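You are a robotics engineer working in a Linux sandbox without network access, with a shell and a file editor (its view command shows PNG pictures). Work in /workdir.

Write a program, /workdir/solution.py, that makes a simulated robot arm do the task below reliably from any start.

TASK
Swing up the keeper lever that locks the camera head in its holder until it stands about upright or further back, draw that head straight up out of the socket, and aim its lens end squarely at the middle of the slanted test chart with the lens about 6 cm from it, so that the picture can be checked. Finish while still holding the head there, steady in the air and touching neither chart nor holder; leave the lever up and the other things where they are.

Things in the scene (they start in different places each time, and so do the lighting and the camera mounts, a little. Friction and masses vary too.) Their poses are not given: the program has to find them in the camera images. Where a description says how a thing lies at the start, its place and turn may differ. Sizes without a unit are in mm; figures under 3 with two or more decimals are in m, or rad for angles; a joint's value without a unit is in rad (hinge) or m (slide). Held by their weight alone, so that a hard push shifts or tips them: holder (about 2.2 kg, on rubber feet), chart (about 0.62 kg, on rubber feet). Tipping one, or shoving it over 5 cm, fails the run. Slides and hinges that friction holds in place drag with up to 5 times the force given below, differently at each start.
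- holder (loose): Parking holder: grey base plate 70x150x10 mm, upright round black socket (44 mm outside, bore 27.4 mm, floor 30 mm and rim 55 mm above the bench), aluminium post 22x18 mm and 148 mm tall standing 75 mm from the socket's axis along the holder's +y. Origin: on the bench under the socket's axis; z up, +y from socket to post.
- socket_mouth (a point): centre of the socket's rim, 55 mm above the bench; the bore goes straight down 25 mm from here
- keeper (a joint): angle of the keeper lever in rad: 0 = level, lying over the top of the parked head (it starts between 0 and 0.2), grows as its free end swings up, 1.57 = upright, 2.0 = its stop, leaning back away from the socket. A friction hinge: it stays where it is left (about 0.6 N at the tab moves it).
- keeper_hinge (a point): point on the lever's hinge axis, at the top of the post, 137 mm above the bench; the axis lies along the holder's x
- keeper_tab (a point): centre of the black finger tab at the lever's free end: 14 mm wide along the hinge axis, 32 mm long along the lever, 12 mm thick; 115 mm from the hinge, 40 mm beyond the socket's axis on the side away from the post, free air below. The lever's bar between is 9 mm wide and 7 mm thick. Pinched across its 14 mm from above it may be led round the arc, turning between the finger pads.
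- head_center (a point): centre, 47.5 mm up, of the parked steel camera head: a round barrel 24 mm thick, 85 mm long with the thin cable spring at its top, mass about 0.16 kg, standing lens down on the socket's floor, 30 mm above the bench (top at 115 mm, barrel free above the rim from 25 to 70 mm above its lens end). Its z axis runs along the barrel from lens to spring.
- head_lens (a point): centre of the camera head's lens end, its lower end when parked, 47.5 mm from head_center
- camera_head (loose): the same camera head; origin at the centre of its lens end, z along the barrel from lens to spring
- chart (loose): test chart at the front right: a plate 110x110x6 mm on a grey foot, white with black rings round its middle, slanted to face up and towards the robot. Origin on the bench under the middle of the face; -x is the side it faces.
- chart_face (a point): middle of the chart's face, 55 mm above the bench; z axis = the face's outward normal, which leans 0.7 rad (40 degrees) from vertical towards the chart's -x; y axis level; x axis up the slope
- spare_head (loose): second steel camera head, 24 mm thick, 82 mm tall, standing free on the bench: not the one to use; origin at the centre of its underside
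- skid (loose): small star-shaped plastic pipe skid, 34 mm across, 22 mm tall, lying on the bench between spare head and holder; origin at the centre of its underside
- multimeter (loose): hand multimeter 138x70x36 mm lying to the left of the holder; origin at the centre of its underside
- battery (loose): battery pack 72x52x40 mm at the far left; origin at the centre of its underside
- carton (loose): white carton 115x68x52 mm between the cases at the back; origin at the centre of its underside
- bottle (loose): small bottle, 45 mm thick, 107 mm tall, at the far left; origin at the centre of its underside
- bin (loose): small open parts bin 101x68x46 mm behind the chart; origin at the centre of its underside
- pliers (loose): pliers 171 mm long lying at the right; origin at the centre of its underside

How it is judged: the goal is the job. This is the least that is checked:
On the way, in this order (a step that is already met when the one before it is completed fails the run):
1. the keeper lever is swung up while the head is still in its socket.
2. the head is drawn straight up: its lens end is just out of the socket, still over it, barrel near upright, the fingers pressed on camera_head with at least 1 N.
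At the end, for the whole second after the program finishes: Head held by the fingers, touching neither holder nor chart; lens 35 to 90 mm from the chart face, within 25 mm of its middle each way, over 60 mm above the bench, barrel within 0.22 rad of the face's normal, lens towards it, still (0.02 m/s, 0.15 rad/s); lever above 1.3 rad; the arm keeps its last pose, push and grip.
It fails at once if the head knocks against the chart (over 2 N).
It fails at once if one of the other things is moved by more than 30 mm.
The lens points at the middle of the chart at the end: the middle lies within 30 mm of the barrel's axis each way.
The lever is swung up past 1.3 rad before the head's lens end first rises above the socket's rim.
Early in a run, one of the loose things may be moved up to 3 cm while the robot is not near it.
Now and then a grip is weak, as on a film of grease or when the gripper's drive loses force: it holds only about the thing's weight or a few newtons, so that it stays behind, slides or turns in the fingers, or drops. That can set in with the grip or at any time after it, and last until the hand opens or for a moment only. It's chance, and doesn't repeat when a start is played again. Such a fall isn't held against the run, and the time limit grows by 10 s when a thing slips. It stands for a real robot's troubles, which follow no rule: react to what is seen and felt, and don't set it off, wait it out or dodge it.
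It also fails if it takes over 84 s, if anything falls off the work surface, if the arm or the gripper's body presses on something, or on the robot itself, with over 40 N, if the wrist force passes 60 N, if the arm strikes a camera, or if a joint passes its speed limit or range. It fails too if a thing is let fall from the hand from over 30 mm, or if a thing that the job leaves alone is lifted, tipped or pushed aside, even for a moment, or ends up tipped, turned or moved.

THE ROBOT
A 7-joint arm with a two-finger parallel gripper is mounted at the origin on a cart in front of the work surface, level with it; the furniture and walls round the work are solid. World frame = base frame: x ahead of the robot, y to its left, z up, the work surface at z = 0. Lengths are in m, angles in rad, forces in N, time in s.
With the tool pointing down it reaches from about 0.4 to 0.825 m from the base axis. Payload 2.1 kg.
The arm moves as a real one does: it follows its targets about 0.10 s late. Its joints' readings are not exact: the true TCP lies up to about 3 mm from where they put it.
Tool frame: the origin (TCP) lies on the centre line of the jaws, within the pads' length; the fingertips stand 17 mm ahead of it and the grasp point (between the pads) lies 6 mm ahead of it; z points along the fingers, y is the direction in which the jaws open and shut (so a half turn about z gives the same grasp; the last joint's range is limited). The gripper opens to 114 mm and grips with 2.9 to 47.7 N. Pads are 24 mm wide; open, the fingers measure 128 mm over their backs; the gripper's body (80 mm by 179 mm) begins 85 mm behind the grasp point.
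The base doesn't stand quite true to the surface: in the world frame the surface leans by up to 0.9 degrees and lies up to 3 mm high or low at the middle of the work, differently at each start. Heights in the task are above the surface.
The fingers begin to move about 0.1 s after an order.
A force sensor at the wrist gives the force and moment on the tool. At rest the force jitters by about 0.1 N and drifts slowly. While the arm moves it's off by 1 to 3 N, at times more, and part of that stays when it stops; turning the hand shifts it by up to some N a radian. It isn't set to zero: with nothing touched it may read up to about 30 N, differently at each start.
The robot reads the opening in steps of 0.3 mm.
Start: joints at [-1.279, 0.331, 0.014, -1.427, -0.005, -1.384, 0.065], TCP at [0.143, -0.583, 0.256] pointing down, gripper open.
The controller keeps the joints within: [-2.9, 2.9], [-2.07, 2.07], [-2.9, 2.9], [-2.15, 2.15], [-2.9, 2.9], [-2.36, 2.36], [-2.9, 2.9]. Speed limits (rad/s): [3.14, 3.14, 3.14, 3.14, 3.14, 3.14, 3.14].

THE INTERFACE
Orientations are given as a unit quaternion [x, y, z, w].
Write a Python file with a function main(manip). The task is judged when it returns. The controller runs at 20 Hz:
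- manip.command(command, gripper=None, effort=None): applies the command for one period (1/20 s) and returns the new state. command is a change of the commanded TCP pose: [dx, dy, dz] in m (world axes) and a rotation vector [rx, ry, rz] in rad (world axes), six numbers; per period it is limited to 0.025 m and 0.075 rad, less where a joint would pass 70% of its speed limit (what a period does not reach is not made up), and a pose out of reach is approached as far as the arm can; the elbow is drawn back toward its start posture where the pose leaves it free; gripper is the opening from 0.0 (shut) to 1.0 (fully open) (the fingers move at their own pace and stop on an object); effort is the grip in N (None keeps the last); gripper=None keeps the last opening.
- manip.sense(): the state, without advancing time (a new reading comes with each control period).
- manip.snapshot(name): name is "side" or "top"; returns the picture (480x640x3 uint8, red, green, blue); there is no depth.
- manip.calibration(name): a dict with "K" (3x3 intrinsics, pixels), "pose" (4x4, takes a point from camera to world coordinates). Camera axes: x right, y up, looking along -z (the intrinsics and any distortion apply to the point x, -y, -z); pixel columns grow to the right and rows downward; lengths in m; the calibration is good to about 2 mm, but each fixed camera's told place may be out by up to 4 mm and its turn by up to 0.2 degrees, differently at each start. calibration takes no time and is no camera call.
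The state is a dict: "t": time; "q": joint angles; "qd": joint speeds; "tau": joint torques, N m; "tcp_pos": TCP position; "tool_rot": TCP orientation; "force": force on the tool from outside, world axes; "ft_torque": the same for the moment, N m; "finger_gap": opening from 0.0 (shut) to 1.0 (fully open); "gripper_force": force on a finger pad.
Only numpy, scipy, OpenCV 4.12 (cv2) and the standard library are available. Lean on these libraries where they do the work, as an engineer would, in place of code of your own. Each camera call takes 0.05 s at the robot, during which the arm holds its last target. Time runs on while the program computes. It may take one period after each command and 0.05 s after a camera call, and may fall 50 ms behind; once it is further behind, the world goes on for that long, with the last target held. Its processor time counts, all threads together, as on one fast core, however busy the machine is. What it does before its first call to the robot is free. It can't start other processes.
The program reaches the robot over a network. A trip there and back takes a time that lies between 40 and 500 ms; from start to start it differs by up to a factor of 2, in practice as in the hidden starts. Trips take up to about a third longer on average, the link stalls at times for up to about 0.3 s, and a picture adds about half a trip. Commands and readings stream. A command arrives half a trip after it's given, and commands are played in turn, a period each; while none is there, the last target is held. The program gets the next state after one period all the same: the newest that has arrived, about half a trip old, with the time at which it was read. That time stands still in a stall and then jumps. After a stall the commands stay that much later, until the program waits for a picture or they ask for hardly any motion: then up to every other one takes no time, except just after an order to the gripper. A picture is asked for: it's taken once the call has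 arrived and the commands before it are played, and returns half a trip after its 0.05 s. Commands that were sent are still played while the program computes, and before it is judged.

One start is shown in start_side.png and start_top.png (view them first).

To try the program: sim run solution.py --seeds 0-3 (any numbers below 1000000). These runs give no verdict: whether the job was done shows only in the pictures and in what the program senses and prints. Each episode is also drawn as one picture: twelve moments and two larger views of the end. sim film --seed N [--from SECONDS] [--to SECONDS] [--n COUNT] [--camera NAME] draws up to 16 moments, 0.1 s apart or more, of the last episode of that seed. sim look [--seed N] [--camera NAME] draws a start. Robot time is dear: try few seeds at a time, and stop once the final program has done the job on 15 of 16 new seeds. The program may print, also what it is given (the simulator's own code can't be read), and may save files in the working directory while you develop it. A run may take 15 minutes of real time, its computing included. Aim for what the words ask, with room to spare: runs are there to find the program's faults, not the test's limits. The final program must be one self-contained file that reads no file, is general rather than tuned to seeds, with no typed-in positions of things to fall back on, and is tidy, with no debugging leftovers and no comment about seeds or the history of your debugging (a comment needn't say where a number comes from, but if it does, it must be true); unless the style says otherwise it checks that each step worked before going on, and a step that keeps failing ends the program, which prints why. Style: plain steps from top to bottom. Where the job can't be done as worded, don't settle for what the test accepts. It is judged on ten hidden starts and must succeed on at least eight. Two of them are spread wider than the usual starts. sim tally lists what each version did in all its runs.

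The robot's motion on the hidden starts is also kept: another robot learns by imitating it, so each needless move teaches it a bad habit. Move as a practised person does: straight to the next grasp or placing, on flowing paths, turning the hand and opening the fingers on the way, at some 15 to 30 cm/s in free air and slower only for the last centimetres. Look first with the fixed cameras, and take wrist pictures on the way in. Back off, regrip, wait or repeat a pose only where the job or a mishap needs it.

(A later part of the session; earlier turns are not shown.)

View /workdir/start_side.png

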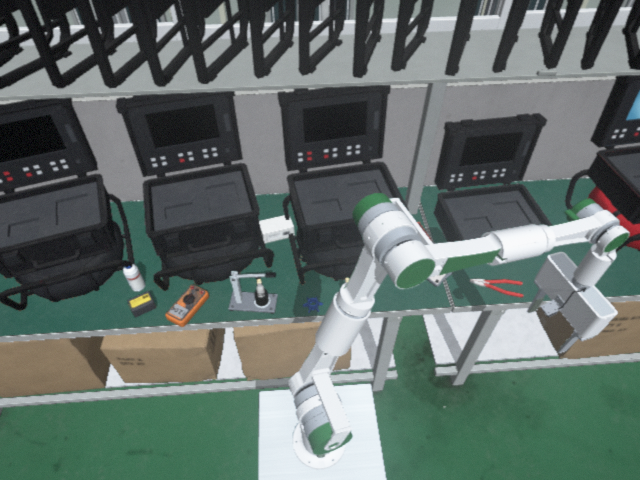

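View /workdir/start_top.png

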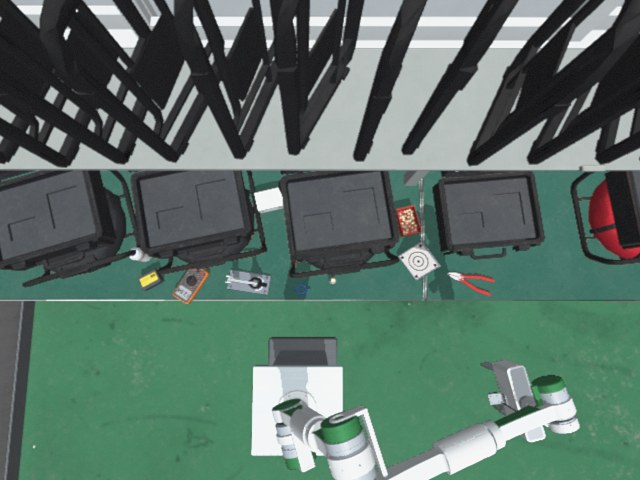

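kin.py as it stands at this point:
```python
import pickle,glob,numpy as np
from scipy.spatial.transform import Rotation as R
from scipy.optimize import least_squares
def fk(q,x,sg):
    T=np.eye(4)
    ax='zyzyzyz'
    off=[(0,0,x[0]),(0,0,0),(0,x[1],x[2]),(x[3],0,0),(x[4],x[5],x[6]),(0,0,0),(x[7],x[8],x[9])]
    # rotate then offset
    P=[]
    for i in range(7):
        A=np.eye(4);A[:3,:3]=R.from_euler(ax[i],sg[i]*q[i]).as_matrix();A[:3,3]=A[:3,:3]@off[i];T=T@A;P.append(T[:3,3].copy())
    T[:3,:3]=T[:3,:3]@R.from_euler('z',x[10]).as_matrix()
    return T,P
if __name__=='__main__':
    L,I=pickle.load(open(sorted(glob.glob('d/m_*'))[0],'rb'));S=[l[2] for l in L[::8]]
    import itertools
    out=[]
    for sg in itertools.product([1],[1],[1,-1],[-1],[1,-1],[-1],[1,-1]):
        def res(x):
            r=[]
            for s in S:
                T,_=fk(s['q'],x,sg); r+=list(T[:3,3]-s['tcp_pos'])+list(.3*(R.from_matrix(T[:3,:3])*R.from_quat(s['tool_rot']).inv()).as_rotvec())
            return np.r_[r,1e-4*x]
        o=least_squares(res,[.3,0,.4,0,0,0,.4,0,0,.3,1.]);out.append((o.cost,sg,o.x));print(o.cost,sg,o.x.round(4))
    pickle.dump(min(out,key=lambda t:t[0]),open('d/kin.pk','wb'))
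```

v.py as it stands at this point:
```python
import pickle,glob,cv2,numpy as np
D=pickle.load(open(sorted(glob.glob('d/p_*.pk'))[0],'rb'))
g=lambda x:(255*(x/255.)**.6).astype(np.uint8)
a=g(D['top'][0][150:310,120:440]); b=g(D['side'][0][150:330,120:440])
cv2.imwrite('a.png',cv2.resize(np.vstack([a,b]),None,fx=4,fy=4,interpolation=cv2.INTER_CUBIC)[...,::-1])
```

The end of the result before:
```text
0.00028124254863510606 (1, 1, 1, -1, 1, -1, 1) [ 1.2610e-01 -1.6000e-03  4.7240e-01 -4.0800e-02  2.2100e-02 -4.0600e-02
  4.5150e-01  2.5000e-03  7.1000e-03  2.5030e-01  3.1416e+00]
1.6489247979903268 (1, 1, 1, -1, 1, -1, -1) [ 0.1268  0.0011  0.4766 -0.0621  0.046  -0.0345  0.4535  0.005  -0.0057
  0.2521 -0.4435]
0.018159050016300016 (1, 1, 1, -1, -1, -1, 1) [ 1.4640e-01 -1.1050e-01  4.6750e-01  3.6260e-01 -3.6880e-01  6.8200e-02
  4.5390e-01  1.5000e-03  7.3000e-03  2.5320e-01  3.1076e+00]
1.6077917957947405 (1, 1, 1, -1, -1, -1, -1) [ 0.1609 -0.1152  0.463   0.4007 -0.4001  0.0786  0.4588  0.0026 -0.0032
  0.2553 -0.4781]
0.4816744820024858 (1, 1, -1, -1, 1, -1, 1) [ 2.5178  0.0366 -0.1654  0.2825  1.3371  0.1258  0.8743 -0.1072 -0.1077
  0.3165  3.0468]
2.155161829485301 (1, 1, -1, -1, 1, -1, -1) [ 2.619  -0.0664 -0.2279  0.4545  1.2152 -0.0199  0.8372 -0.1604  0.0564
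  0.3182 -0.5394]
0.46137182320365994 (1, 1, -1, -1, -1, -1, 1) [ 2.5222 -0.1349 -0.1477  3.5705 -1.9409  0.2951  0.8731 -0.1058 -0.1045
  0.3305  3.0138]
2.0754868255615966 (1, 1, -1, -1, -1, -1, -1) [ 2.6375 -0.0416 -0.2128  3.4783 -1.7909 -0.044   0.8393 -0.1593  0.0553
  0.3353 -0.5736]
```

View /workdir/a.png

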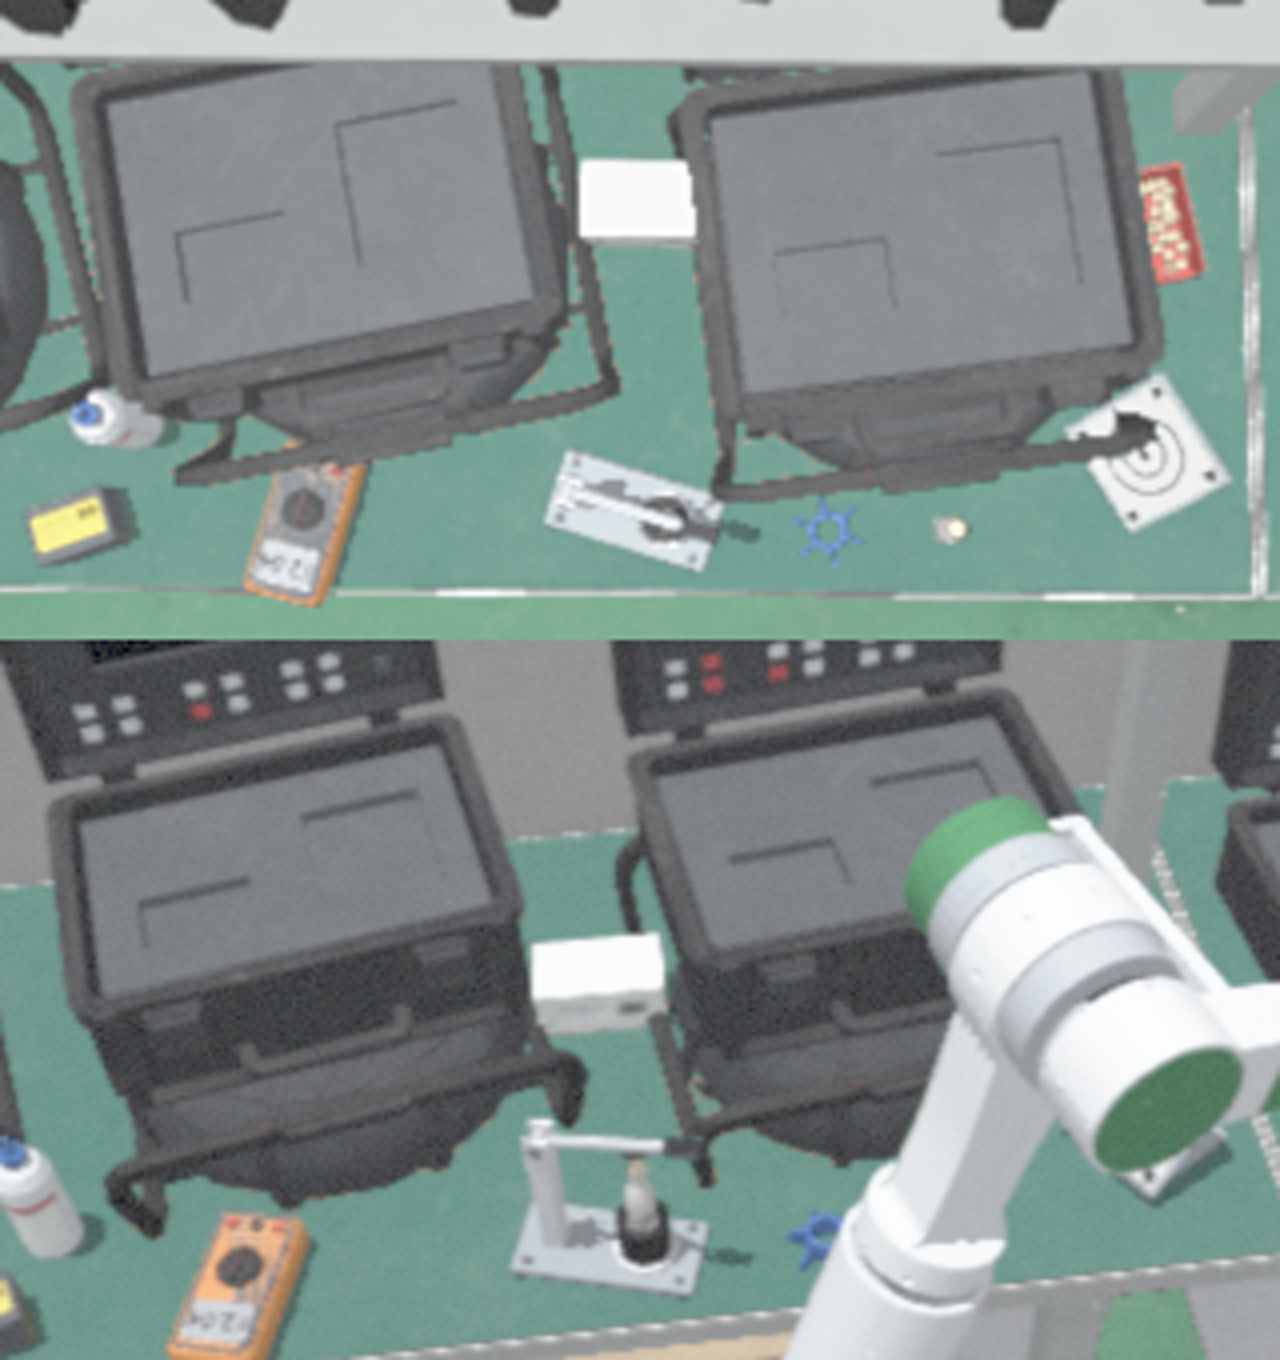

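```bash
cd /workdir; cat > tri.py <<'E'
import pickle,glob,cv2,numpy as np
D=pickle.load(open(sorted(glob.glob('d/p_*.pk'))[0],'rb'))
def P(c): return c['K']@np.diag([1,-1,-1])@np.linalg.inv(c['pose'])[:3]
def tri(a,b):
    a=(np.array(a)+.5)/4-.5+(120,150); b=(np.array(b)-(0,640)+.5)/4-.5+(120,150)
    X=cv2.triangulatePoints(P(D['ctop']),P(D['cside']),a,b)[:,0];return (X[:3]/X[3]).round(3)
for n,a,b in [('c3 foam',(752,392),(715,948)),('c3',(722,415),(690,965)),('c2r',(565,310),(522,912)),('c2l',(125,400),(78,1020)),('frame3',(722,490),(697,1138)),('frame2',(612,385),(570,1060)),('plate',(703,570),(692,1290)),('plate',(545,522),(512,1268)),('c3 back',(680,105),(632,765))]: print(n,tri(a,b))
E
python3 tri.py
cat > kin.py <<'E'
import pickle,glob,numpy as np
from scipy.spatial.transform import Rotation as R
from scipy.optimize import least_squares
sg=(1,1,1,-1,1,-1,1)
def fk(q,x):
    T=np.eye(4)
    off=[(x[10],0,x[0]),(0,0,0),(x[3],x[1],x[2]),(0,0,0),(x[4],x[5],x[6]),(x[11],x[12],0),(x[7],x[8],x[9])]
    P=[]
    for i in range(7):
        A=np.eye(4);A[:3,:3]=R.from_euler('zyzyzyz'[i],sg[i]*q[i]).as_matrix();A[:3,3]=A[:3,:3]@off[i];T=T@A;P.append(T[:3,3].copy())
    T[:3,:3]=T[:3,:3]@np.diag([-1,-1,1])
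    return T,P
if __name__=='__main__':
    L,I=pickle.load(open(sorted(glob.glob('d/m_*'))[0],'rb'));S=[l[2] for l in L[::5]]
    def res(x):
        return np.r_[np.concatenate([fk(s['q'],x)[0][:3,3]-s['tcp_pos'] for s in S]),1e-4*x]
    o=least_squares(res,[.13,0,.47,0,0,0,.45,0,0,.25,0,0,0]);print(np.std(o.fun),o.x.round(4));np.save('d/kin.npy',o.x)
    print([(R.from_matrix(fk(s['q'],o.x)[0][:3,:3])*R.from_quat(s['tool_rot']).inv()).magnitude().round(4) for s in S[::6]])
E
python3 kin.py
```

```text
c3 foam [ 0.547 -0.006  0.244]
c3 [0.529 0.015 0.247]
c2r [0.61  0.138 0.241]
c2l [0.539 0.466 0.248]
frame3 [0.477 0.022 0.106]
frame2 [0.565 0.116 0.115]
plate [0.408 0.04  0.   ]
plate [ 0.451  0.184 -0.001]
c3 back [0.771 0.045 0.243]
0.00187857178082599 [ 1.711e-01 -3.960e-02  4.462e-01  7.900e-03  1.000e-04  1.100e-03
  4.483e-01 -1.700e-03  2.900e-03  2.519e-01 -1.160e-02 -1.450e-02
 -1.200e-03]
Traceback (most recent call last):
  File "/workdir/kin.py", line 18, in <module>
    print([(R.from_matrix(fk(s['q'],o.x)[0][:3,:3])*R.from_quat(s['tool_rot']).inv()).magnitude().round(4) for s in S[::6]])
           ^^^^^^^^^^^^^^^^^^^^^^^^^^^^^^^^^^^^^^^^^^^^^^^^^^^^^^^^^^^^^^^^^^^^^^^^^^^^^^^^^^^^^^^^^^^^
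AttributeError: 'float' object has no attribute 'round'
```

```bash
cd /workdir; cat > probe3.py <<'E'
import numpy as np, pickle, time
from scipy.spatial.transform import Rotation as R
def main(manip):
    s=manip.sense(); p=s['tcp_pos'].copy(); r=R.from_quat(s['tool_rot'])
    def go(P,Rr,T,guard=False):
        nonlocal p,r,s
        f0=s['force'].copy()
        n=int(T*20); p0=p.copy(); r0=r; rv=(Rr*r0.inv()).as_rotvec()
        for i in range(1,n+1):
            u=i/n
            if not guard: u=u*u*(3-2*u)
            pn=p0+(np.array(P)-p0)*u; rn=R.from_rotvec(rv*u)*r0
            s=manip.command(np.r_[pn-p,(rn*r.inv()).as_rotvec()],gripper=0.); p,r=pn,rn
            if guard and np.linalg.norm(s['force']-f0)>6: print('contact',s['tcp_pos'],s['force']-f0); return
        for i in range(8): s=manip.command(np.zeros(6))
        print(np.round(s['t'],2),np.round(s['tcp_pos'],3),np.round(s['q'],2),np.round(s['force'],1))
    D=R.from_matrix(np.array([[0,-1,0],[-1,0,0],[0,0,-1.]]).T)
    go([.57,-.03,.31],D,3.5)
    go([.57,-.03,.09],D,6,True)
    go([.57,-.03,.31],D,1.2)
    go([.59,.25,.31],D,1.5)
    go([.59,.25,.09],D,6,True)
    go([.59,.25,.31],D,1.2)
E
sim run probe3.py --seeds 0-0
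```

```text
seed 0: ran (19.9 s)
  peaks (forces smoothed over 0.04 s; joint_speed as a share of its limit): {'wrist_N': 31.49, 'joint_speed': 0.24}
  printed:
    3.81 [ 0.566 -0.033  0.315] [-0.22  0.21  0.29 -1.45 -0.07 -1.5   1.64] [  6.    7.1 -14.1]
    contact [ 0.56646726 -0.03236138  0.1508596 ] [-0.11210367  0.70086187  9.71222559]
    10.16 [ 0.566 -0.032  0.313] [-0.01  0.25  0.02 -1.41 -0.01 -1.49  1.59] [  6.1   8.  -13.8]
    12.06 [0.586 0.248 0.315] [ 0.36  0.38  0.15 -1.22 -0.06 -1.55  2.07] [  6.2   7.6 -14. ]
    contact [0.58645849 0.24763323 0.15319299] [-0.65125559  0.50807495  9.9792545 ]
    18.41 [0.586 0.248 0.313] [ 0.42  0.4   0.06 -1.21 -0.03 -1.55  2.05] [  6.    7.  -13.5]
seed 0 drawn, picture: /workdir/pics/film_22_0.png
1 run
```

```bash
cd /workdir; python3 - <<'E'
s=open('probe3.py').read()
s=s[:s.index("    go([.57,-.03,.31],D,3.5)")]
s=s.replace("f0=s['force'].copy()","f0=s['force'].copy(); m0=s['ft_torque'].copy()").replace("s['force']-f0); return","(s['force']-f0).round(1),(s['ft_torque']-m0).round(2)); return")
s+='''    go([.42,-.08,.2],D,2.5)
    go([.45,-.08,.10],D,1)
    go([.62,-.08,.10],D,6,True)
    go([.45,-.08,.30],D,1.2)
    go([.57,-.03,.20],D,1.2)
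    go([.57,-.03,.09],D,4,True)
    go([.57,-.03,.31],D,1)
    go([.57,.09,.31],D,1)
    go([.57,.09,.20],D,1)
    go([.57,.09,.08],D,4,True)
    go([.57,.09,.2],D,1)
'''
open('probe3.py','w').write(s)
E
sim run probe3.py --seeds 0-0
```

```text
seed 0: ran (23.3 s)
  peaks (forces smoothed over 0.04 s; joint_speed as a share of its limit): {'wrist_N': 26.49, 'joint_speed': 0.29}
  printed:
    2.81 [ 0.416 -0.082  0.204] [-0.39 -0.04  0.29 -1.97  0.   -1.21  1.47] [  6.    7.3 -13.7]
    4.21 [ 0.446 -0.083  0.104] [-0.23  0.15  0.15 -2.02 -0.04 -0.98  1.51] [  6.4   7.4 -13.4]
    contact [ 0.49389353 -0.0822964   0.10439916] [-6.2  0.7  3.9] [ 0.1   0.92 -0.06]
    7.91 [ 0.446 -0.082  0.304] [-0.08  0.02 -0.01 -1.69 -0.01 -1.44  1.48] [  6.2   7.5 -13.6]
    9.51 [ 0.567 -0.031  0.205] [-0.01  0.29  0.03 -1.6  -0.02 -1.26  1.6 ] [  5.9   7.4 -13.9]
    contact [ 0.56645862 -0.03236086  0.15082952] [0.2 0.2 8.5] [ 0.15  0.01 -0.01]
    13.21 [ 0.566 -0.032  0.312] [ 0.01  0.25  0.01 -1.41 -0.01 -1.49  1.59] [  6.1   7.2 -13.6]
    14.61 [0.566 0.089 0.315] [ 0.17  0.25  0.07 -1.4  -0.02 -1.5   1.81] [  6.    6.9 -13.4]
    16.01 [0.567 0.088 0.205] [ 0.2   0.3   0.03 -1.58 -0.02 -1.27  1.8 ] [  5.8   7.7 -13.3]
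    20.41 [0.566 0.088 0.085] [ 0.23  0.42 -0.01 -1.71 -0.   -1.02  1.8 ] [  5.9   7.4 -13.4]
    21.81 [0.566 0.088 0.204] [ 0.23  0.31 -0.01 -1.57 -0.   -1.27  1.79] [  6.2   7.7 -13.8]
seed 0 drawn, picture: /workdir/pics/film_23_0.png
1 run
```

```bash
cd /workdir; cat > v.py <<'E'
import pickle,glob,cv2,numpy as np
F=sorted(glob.glob('d/p_*.pk'))
A=[]
for i,(u,v),(u2,v2) in [(6,(262,272),(262,286)),(12,(244,272),(244,287)),(13,(264,275),(262,292))]:
    D=pickle.load(open(F[i],'rb'))
    a=D['top'][0][v-22:v+22,u-32:u+32]; b=D['side'][0][v2-35:v2+35,u2-32:u2+32]
    A.append(cv2.resize(np.vstack([a,b]),None,fx=10,fy=10,interpolation=cv2.INTER_CUBIC))
cv2.imwrite('a.png',np.hstack(A)[...,::-1])
E
python3 v.py
```

View /workdir/a.png

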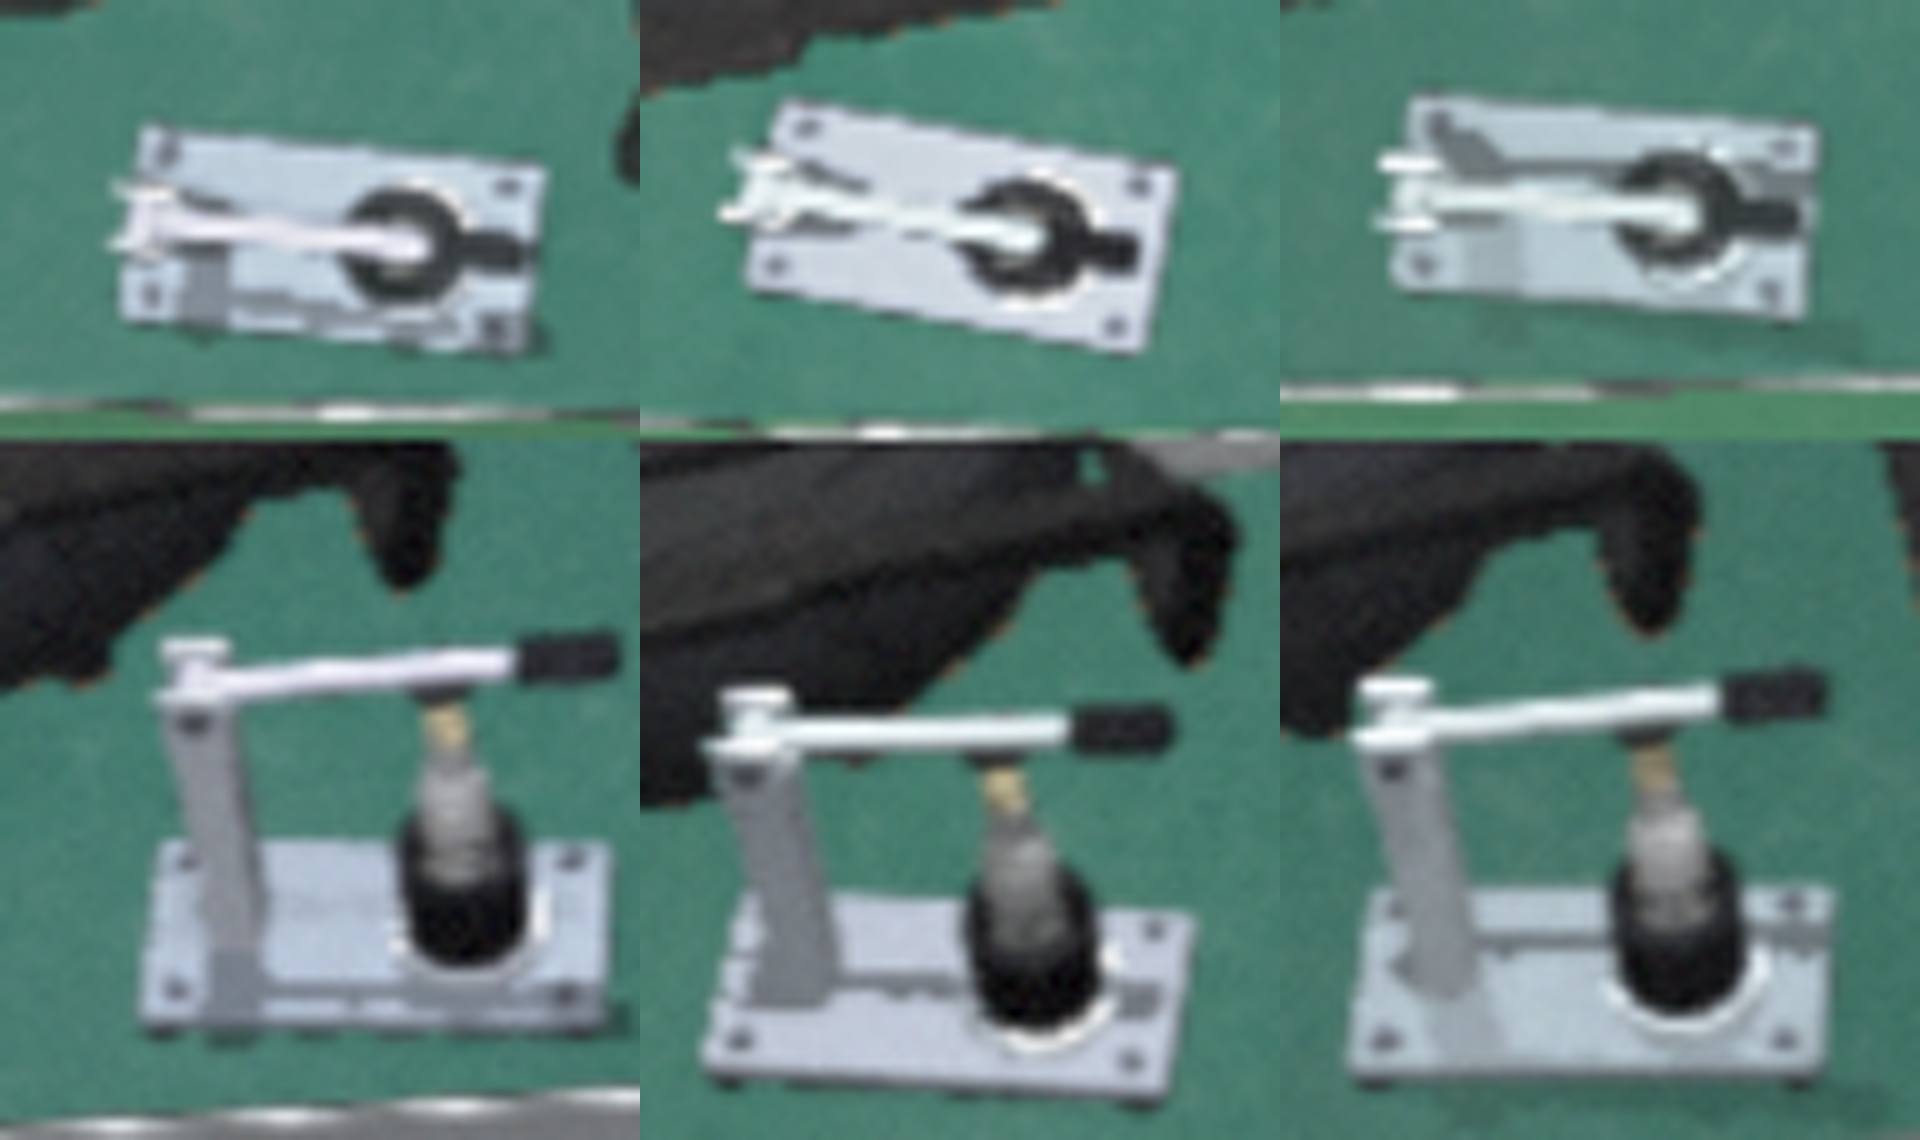

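```bash
cd /workdir; cat > vis.py <<'E'
import itertools
import cv2
import numpy as np
from scipy.optimize import least_squares
from scipy.spatial.transform import Rotation as Rot

cv2.setNumThreads(1)
HINGE = np.array([0.0, 0.075, 0.137])
TAB_RADIUS = 0.115
CHART_HEIGHT = 0.055
CHART_LEAN = 0.7
G=dict(py=.030,pz=.012,fr=.027,bz=.092,r1=.015,r2=.032,dot=.042,ch=.013,be=.099)

def rot(axis, angle):
    return Rot.from_rotvec(np.eye(3)["xyz".index(axis)] * angle)

def box(xs, ys, zs):
    return np.array(list(itertools.product(xs, ys, zs)), float)

def cylinder(radius, *zs):
    a = np.linspace(0, 2 * np.pi, 20, endpoint=False)
    return np.vstack([np.c_[radius * np.cos(a), radius * np.sin(a), np.full(20, z)] for z in zs])

def holder_model():
    g=G
    fixed = [(box((-.035, .035), (g['py']-.075, g['py']+.075), (.002, g['pz'])), 130),
             (box((-.035, .035), (g['py']-.075, g['py']+.075), (g['pz'],)), 175),
             (cylinder(g['fr'], .012, .014), 210),
             (cylinder(.022, .014, .055), 35),
             (cylinder(.012, .055, g['bz']), 140),
             (cylinder(.006, g['bz'], .115), 125),
             (box((-.011, .011), (.066, .084), (.012, .148)), 135),
             (box((-g['ch'], g['ch']), (.066, .084), (.148,)), 220)]
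    lever = [(box((-.0045, .0045), (-g['be'], 0), (-.0035, .0035)), 225),
             (box((-.007, .007), (-.131, -g['be']), (-.006, .006)), 50)]
    def parts(pose):
        x, y, yaw, angle = pose
        turn, swing = rot("z", yaw).as_matrix(), rot("x", -angle).as_matrix()
        local = [p for p, _ in fixed] + [p @ swing.T + HINGE for p, _ in lever]
        return [p @ turn.T + (x, y, 0) for p in local]
    return parts, np.array([60] + [s for _, s in fixed + lever], float)

def chart_model():
    g=G
    shapes = [(box((-.055, .055), (-.055, .055), (-.006, 0)), 140),
              (box((-.053, .053), (-.053, .053), (0,)), 215)]
    for r in (g['r2'], g['r1']):
        shapes += [(cylinder(r + .0015, 0), 70), (cylinder(r - .0015, 0), 215)]
    shapes.append((cylinder(.004, 0), 50))
    for c in box((-g['dot'], g['dot']), (-g['dot'], g['dot']), (0,)):
        shapes.append((box((-.004, .004), (-.004, .004), (0,)) + c, 50))
    def parts(pose):
        x, y, yaw = pose
        turn = (rot("z", yaw) * rot("y", -CHART_LEAN)).as_matrix()
        return [p @ turn.T + (x, y, CHART_HEIGHT) for p, _ in shapes]
    return parts, np.array([60] + [s for _, s in shapes], float)

class View:
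    def __init__(self, image, calibration):
        self.image=image
        self.grey = cv2.GaussianBlur(image.min(axis=2).astype(np.float32), (0, 0), 0.6)
        self.P = calibration["K"] @ np.diag([1, -1, -1]) @ np.linalg.inv(calibration["pose"])[:3]
        self.eye = calibration["pose"][:3, 3]

    def project(self, points):
        h = points @ self.P[:, :3].T + self.P[:, 3]
        return h[..., :2] / h[..., 2:]

    def window(self, parts, margin):
        uv = self.project(np.vstack(parts))
        low = np.clip(uv.min(0) - margin, 0, (630, 470)).astype(int)
        return low, np.clip(uv.max(0) + margin + 1, low + 8, (640, 480)).astype(int)

    def crop(self, window):
        (u0, v0), (u1, v1) = window
        return self.grey[v0:v1, u0:u1]

    def labels(self, parts, window, fine=4):
        low, high = window
        canvas = np.zeros((high - low)[::-1] * fine, np.uint8)
        for label, points in enumerate(parts, 1):
            uv = (self.project(points) - low + 0.5) * fine - 0.5
            cv2.fillConvexPoly(canvas, cv2.convexHull(np.rint(uv * 16).astype(np.int32)), label, shift=4)
        return canvas

def shade(labels, shades, fine=4):
    table = np.zeros(256, np.float32); table[:len(shades)] = shades
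    small = cv2.resize(cv2.LUT(labels, table), None, fx=1 / fine, fy=1 / fine, interpolation=cv2.INTER_AREA)
    return cv2.GaussianBlur(small, (0, 0), 0.8)

def search(views, model, xs, ys, poses, tile=0.2):
    parts, shades = model
    best = (-1, None)
    for y0 in np.arange(ys[0], ys[1], tile):
        grid = np.stack(np.meshgrid(np.arange(*xs, 0.003), np.arange(y0, y0 + tile, 0.003), [0.0]), -1)[:, :, 0]
        mid = grid.mean((0, 1))
        shifts = [(v.project(grid) - v.project(mid)).astype(np.float32) for v in views]
        for rest in poses:
            shape = parts((*mid[:2], *rest))
            score = 0
            for view, shift in zip(views, shifts):
                low, high = view.window(shape, 3)
                template = shade(view.labels(shape, (low, high), 2), shades, 2)
                start = np.maximum(low + shift.min((0, 1)), 0).astype(int)
                area = view.crop((start, (high + shift.max((0, 1)) + 2).astype(int)))
                match = cv2.matchTemplate(area, template, cv2.TM_CCOEFF_NORMED)
                score = score + cv2.remap(match, shift + (low - start).astype(np.float32), None, cv2.INTER_LINEAR) / len(views)
            i = np.unravel_index(score.argmax(), score.shape)
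            if score[i] > best[0]:
                best = score[i], np.r_[grid[i][:2], rest]
    return best

def fit(view, model, pose, free, full=False):
    parts, nominal = model
    pose = np.array(pose, float)
    step = np.array([0.0015, 0.0015, 0.025, 0.02])[:free]
    for _ in range(2):
        window = view.window(parts(pose), 6)
        labels = view.labels(parts(pose), window)
        cover = np.stack([shade(labels, e).ravel() for e in np.eye(len(nominal))], 1)
        near = cv2.dilate((cover[:, 0] < 0.9).astype(np.uint8).reshape(view.crop(window).shape), np.ones((5, 5))).ravel() > 0
        seen, cover = view.crop(window).ravel()[near], cover[near]
        shades = nominal
        for _ in range(3):
            w = 1 / (1 + ((cover @ shades - seen) / 25) ** 2)
            shades = np.linalg.solve((cover.T * w) @ cover + 2 * np.eye(len(nominal)), (cover.T * w) @ seen + 2 * nominal)
        def misfit(d):
            moved = pose.copy(); moved[:free] += d * step
            return shade(view.labels(parts(moved), window), shades).ravel()[near] - seen
        def slopes(d):
            return np.stack([misfit(d + e / 2) - misfit(d - e / 2) for e in np.eye(free)], 1)
        result = least_squares(misfit, np.zeros(free), slopes, loss="soft_l1", f_scale=10, max_nfev=6, xtol=0.02, ftol=1e-3)
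        pose[:free] += result.x * step
    q=np.corrcoef(result.fun + seen, seen)[0, 1]
    return (pose,q,result.cost,shades) if full else (pose, q)
E
cat > tv.py <<'E'
import pickle,glob,time,sys
from vis import *
np.set_printoptions(precision=3,suppress=True,linewidth=200)
H,C=holder_model(),chart_model();A=[];out=[]
for i,f in enumerate(sorted(glob.glob('d/p_*.pk'))):
    D=pickle.load(open(f,'rb'));t,s=[View(D[n][0],D['c'+n]) for n in('top','side')]
    t0=time.process_time()
    sc,p=search([t,s],H,(.38,.66),(-.2,.39),[(y,.1) for y in np.arange(-.75,.76,.15)]);t1=time.process_time()
    ps,qs=fit(s,H,p,4);pt,qt=fit(t,H,np.r_[p[:3],ps[3]],3);t2=time.process_time()
    sc2,c=search([t],C,(.38,.70),(-.7,-.11),[(y,) for y in np.arange(-1.2,.5,.15)]);c,qc=fit(t,C,c,3);t3=time.process_time()
    print(i,'%.2f'%sc,ps,(pt-ps)[:3]*1e3,np.array([qs,qt]),'| %.2f'%sc2,c,'%.2f'%qc,np.diff([t0,t1,t2,t3]));out.append((ps,pt,c))
    row=[]
    for v,M,p in((t,H,pt),(s,H,ps),(t,C,c)):
        m=v.project(np.vstack(M[0](p))).mean(0).astype(int);w=(m-(32,30),m+(32,30))
        im=cv2.resize(v.image[w[0][1]:w[1][1],w[0][0]:w[1][0]],None,fx=4,fy=4,interpolation=cv2.INTER_CUBIC)
        l=v.labels(M[0](p),w);im[(l!=np.roll(l,1,0))|(l!=np.roll(l,1,1))]=(255,0,0);row.append(im)
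    A.append(np.hstack(row))
cv2.imwrite('a.png',np.hstack([np.vstack([A[i] for i in (0,1,3,6,10)]),np.vstack([A[i] for i in (11,12,14,15,18)])])[...,::-1])
pickle.dump(out,open('d/fit.pk','wb'))
E
OMP_NUM_THREADS=1 python3 tv.py
```

View /workdir/a.png

```text
0 0.87 [ 0.449  0.074 -0.283  0.101] [ 4.856 -1.674 -2.486] [0.922 0.932] | 0.82 [ 0.511 -0.351 -1.02 ] 0.77 [0.062 0.051 0.06 ]
1 0.77 [0.511 0.028 0.084 0.232] [-1.544  7.561 22.752] [0.904 0.81 ] | 0.91 [ 0.457 -0.348 -1.152] 0.97 [0.063 0.048 0.067]
2 0.82 [ 0.502  0.104 -0.18   0.205] [-2.043 -5.823  6.526] [0.877 0.916] | 0.95 [ 0.539 -0.444 -1.239] 0.98 [0.06  0.046 0.061]
3 0.85 [ 0.489  0.036 -0.162  0.136] [ -0.161  -1.28  -25.303] [0.919 0.874] | 0.89 [ 0.46  -0.399 -1.317] 0.95 [0.06  0.044 0.064]
4 0.79 [ 0.507  0.055 -0.141  0.07 ] [-0.796 -0.51  15.803] [0.839 0.833] | 0.92 [ 0.538 -0.42  -1.208] 0.95 [0.063 0.046 0.065]
5 0.82 [ 0.455  0.07  -0.182  0.21 ] [-3.573  1.285  4.882] [0.942 0.932] | 0.95 [ 0.525 -0.426 -0.968] 0.97 [0.059 0.058 0.06 ]
6 0.79 [ 0.452  0.11  -0.079  0.194] [-6.226 -2.994 10.81 ] [0.94 0.94] | 0.90 [ 0.472 -0.461 -1.389] 0.98 [0.061 0.061 0.06 ]
7 0.85 [ 0.512  0.077 -0.149  0.156] [ -1.954  -2.009 -10.581] [0.924 0.917] | 0.94 [ 0.5   -0.442 -1.289] 0.98 [0.061 0.038 0.056]
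8 0.81 [ 0.449  0.205 -0.026  0.164] [-0.782  5.949  2.404] [0.913 0.947] | 0.91 [ 0.466 -0.425 -1.335] 0.98 [0.065 0.046 0.06 ]
9 0.80 [ 0.448  0.141 -0.244  0.136] [  9.362  -4.435 -31.465] [0.91  0.922] | 0.93 [ 0.464 -0.345 -1.032] 0.97 [0.056 0.053 0.056]
10 0.59 [ 0.54   0.051 -0.288  0.188] [-11.073  -5.675  11.685] [0.756 0.852] | 0.81 [ 0.482 -0.377  0.529] 0.78 [0.06  0.057 0.062]
11 0.67 [0.544 0.086 0.056 0.092] [  0.378  -3.49  -21.762] [0.865 0.785] | 0.94 [ 0.496 -0.45  -1.222] 0.96 [0.061 0.044 0.062]
12 0.85 [ 0.451  0.179 -0.131  0.143] [  4.656  -0.326 -25.167] [0.932 0.968] | 0.91 [ 0.538 -0.447 -1.251] 0.96 [0.062 0.053 0.06 ]
13 0.87 [ 0.447  0.12  -0.093  0.164] [3.16  0.56  3.454] [0.949 0.949] | 0.89 [ 0.465 -0.445 -1.372] 0.98 [0.059 0.041 0.061]
14 0.83 [0.467 0.04  0.016 0.097] [ 0.299  3.093 -3.837] [0.92  0.851] | 0.87 [ 0.496 -0.439 -1.345] 0.94 [0.06  0.033 0.059]
15 0.88 [0.459 0.161 0.17  0.077] [ 2.226  2.011 -7.368] [0.924 0.964] | 0.86 [ 0.559 -0.387 -1.078] 0.90 [0.063 0.048 0.061]
16 0.79 [ 0.471  0.173 -0.035  0.084] [-4.501 -0.964  8.802] [0.92  0.932] | 0.92 [ 0.507 -0.461 -1.252] 0.94 [0.062 0.046 0.054]
17 0.81 [0.45  0.137 0.133 0.138] [-2.815  4.738 -9.12 ] [0.916 0.894] | 0.93 [ 0.458 -0.445 -1.291] 0.98 [0.057 0.044 0.057]
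18 0.88 [0.529 0.07  0.31  0.175] [ -0.406  -1.029 -28.932] [0.902 0.909] | 0.93 [ 0.532 -0.399 -1.15 ] 0.93 [0.058 0.041 0.053]
19 0.84 [ 0.447  0.165 -0.26   0.084] [-0.993  2.278  2.308] [0.924 0.936] | 0.83 [ 0.456 -0.503 -1.21 ] 0.90 [0.059 0.041 0.061]
```

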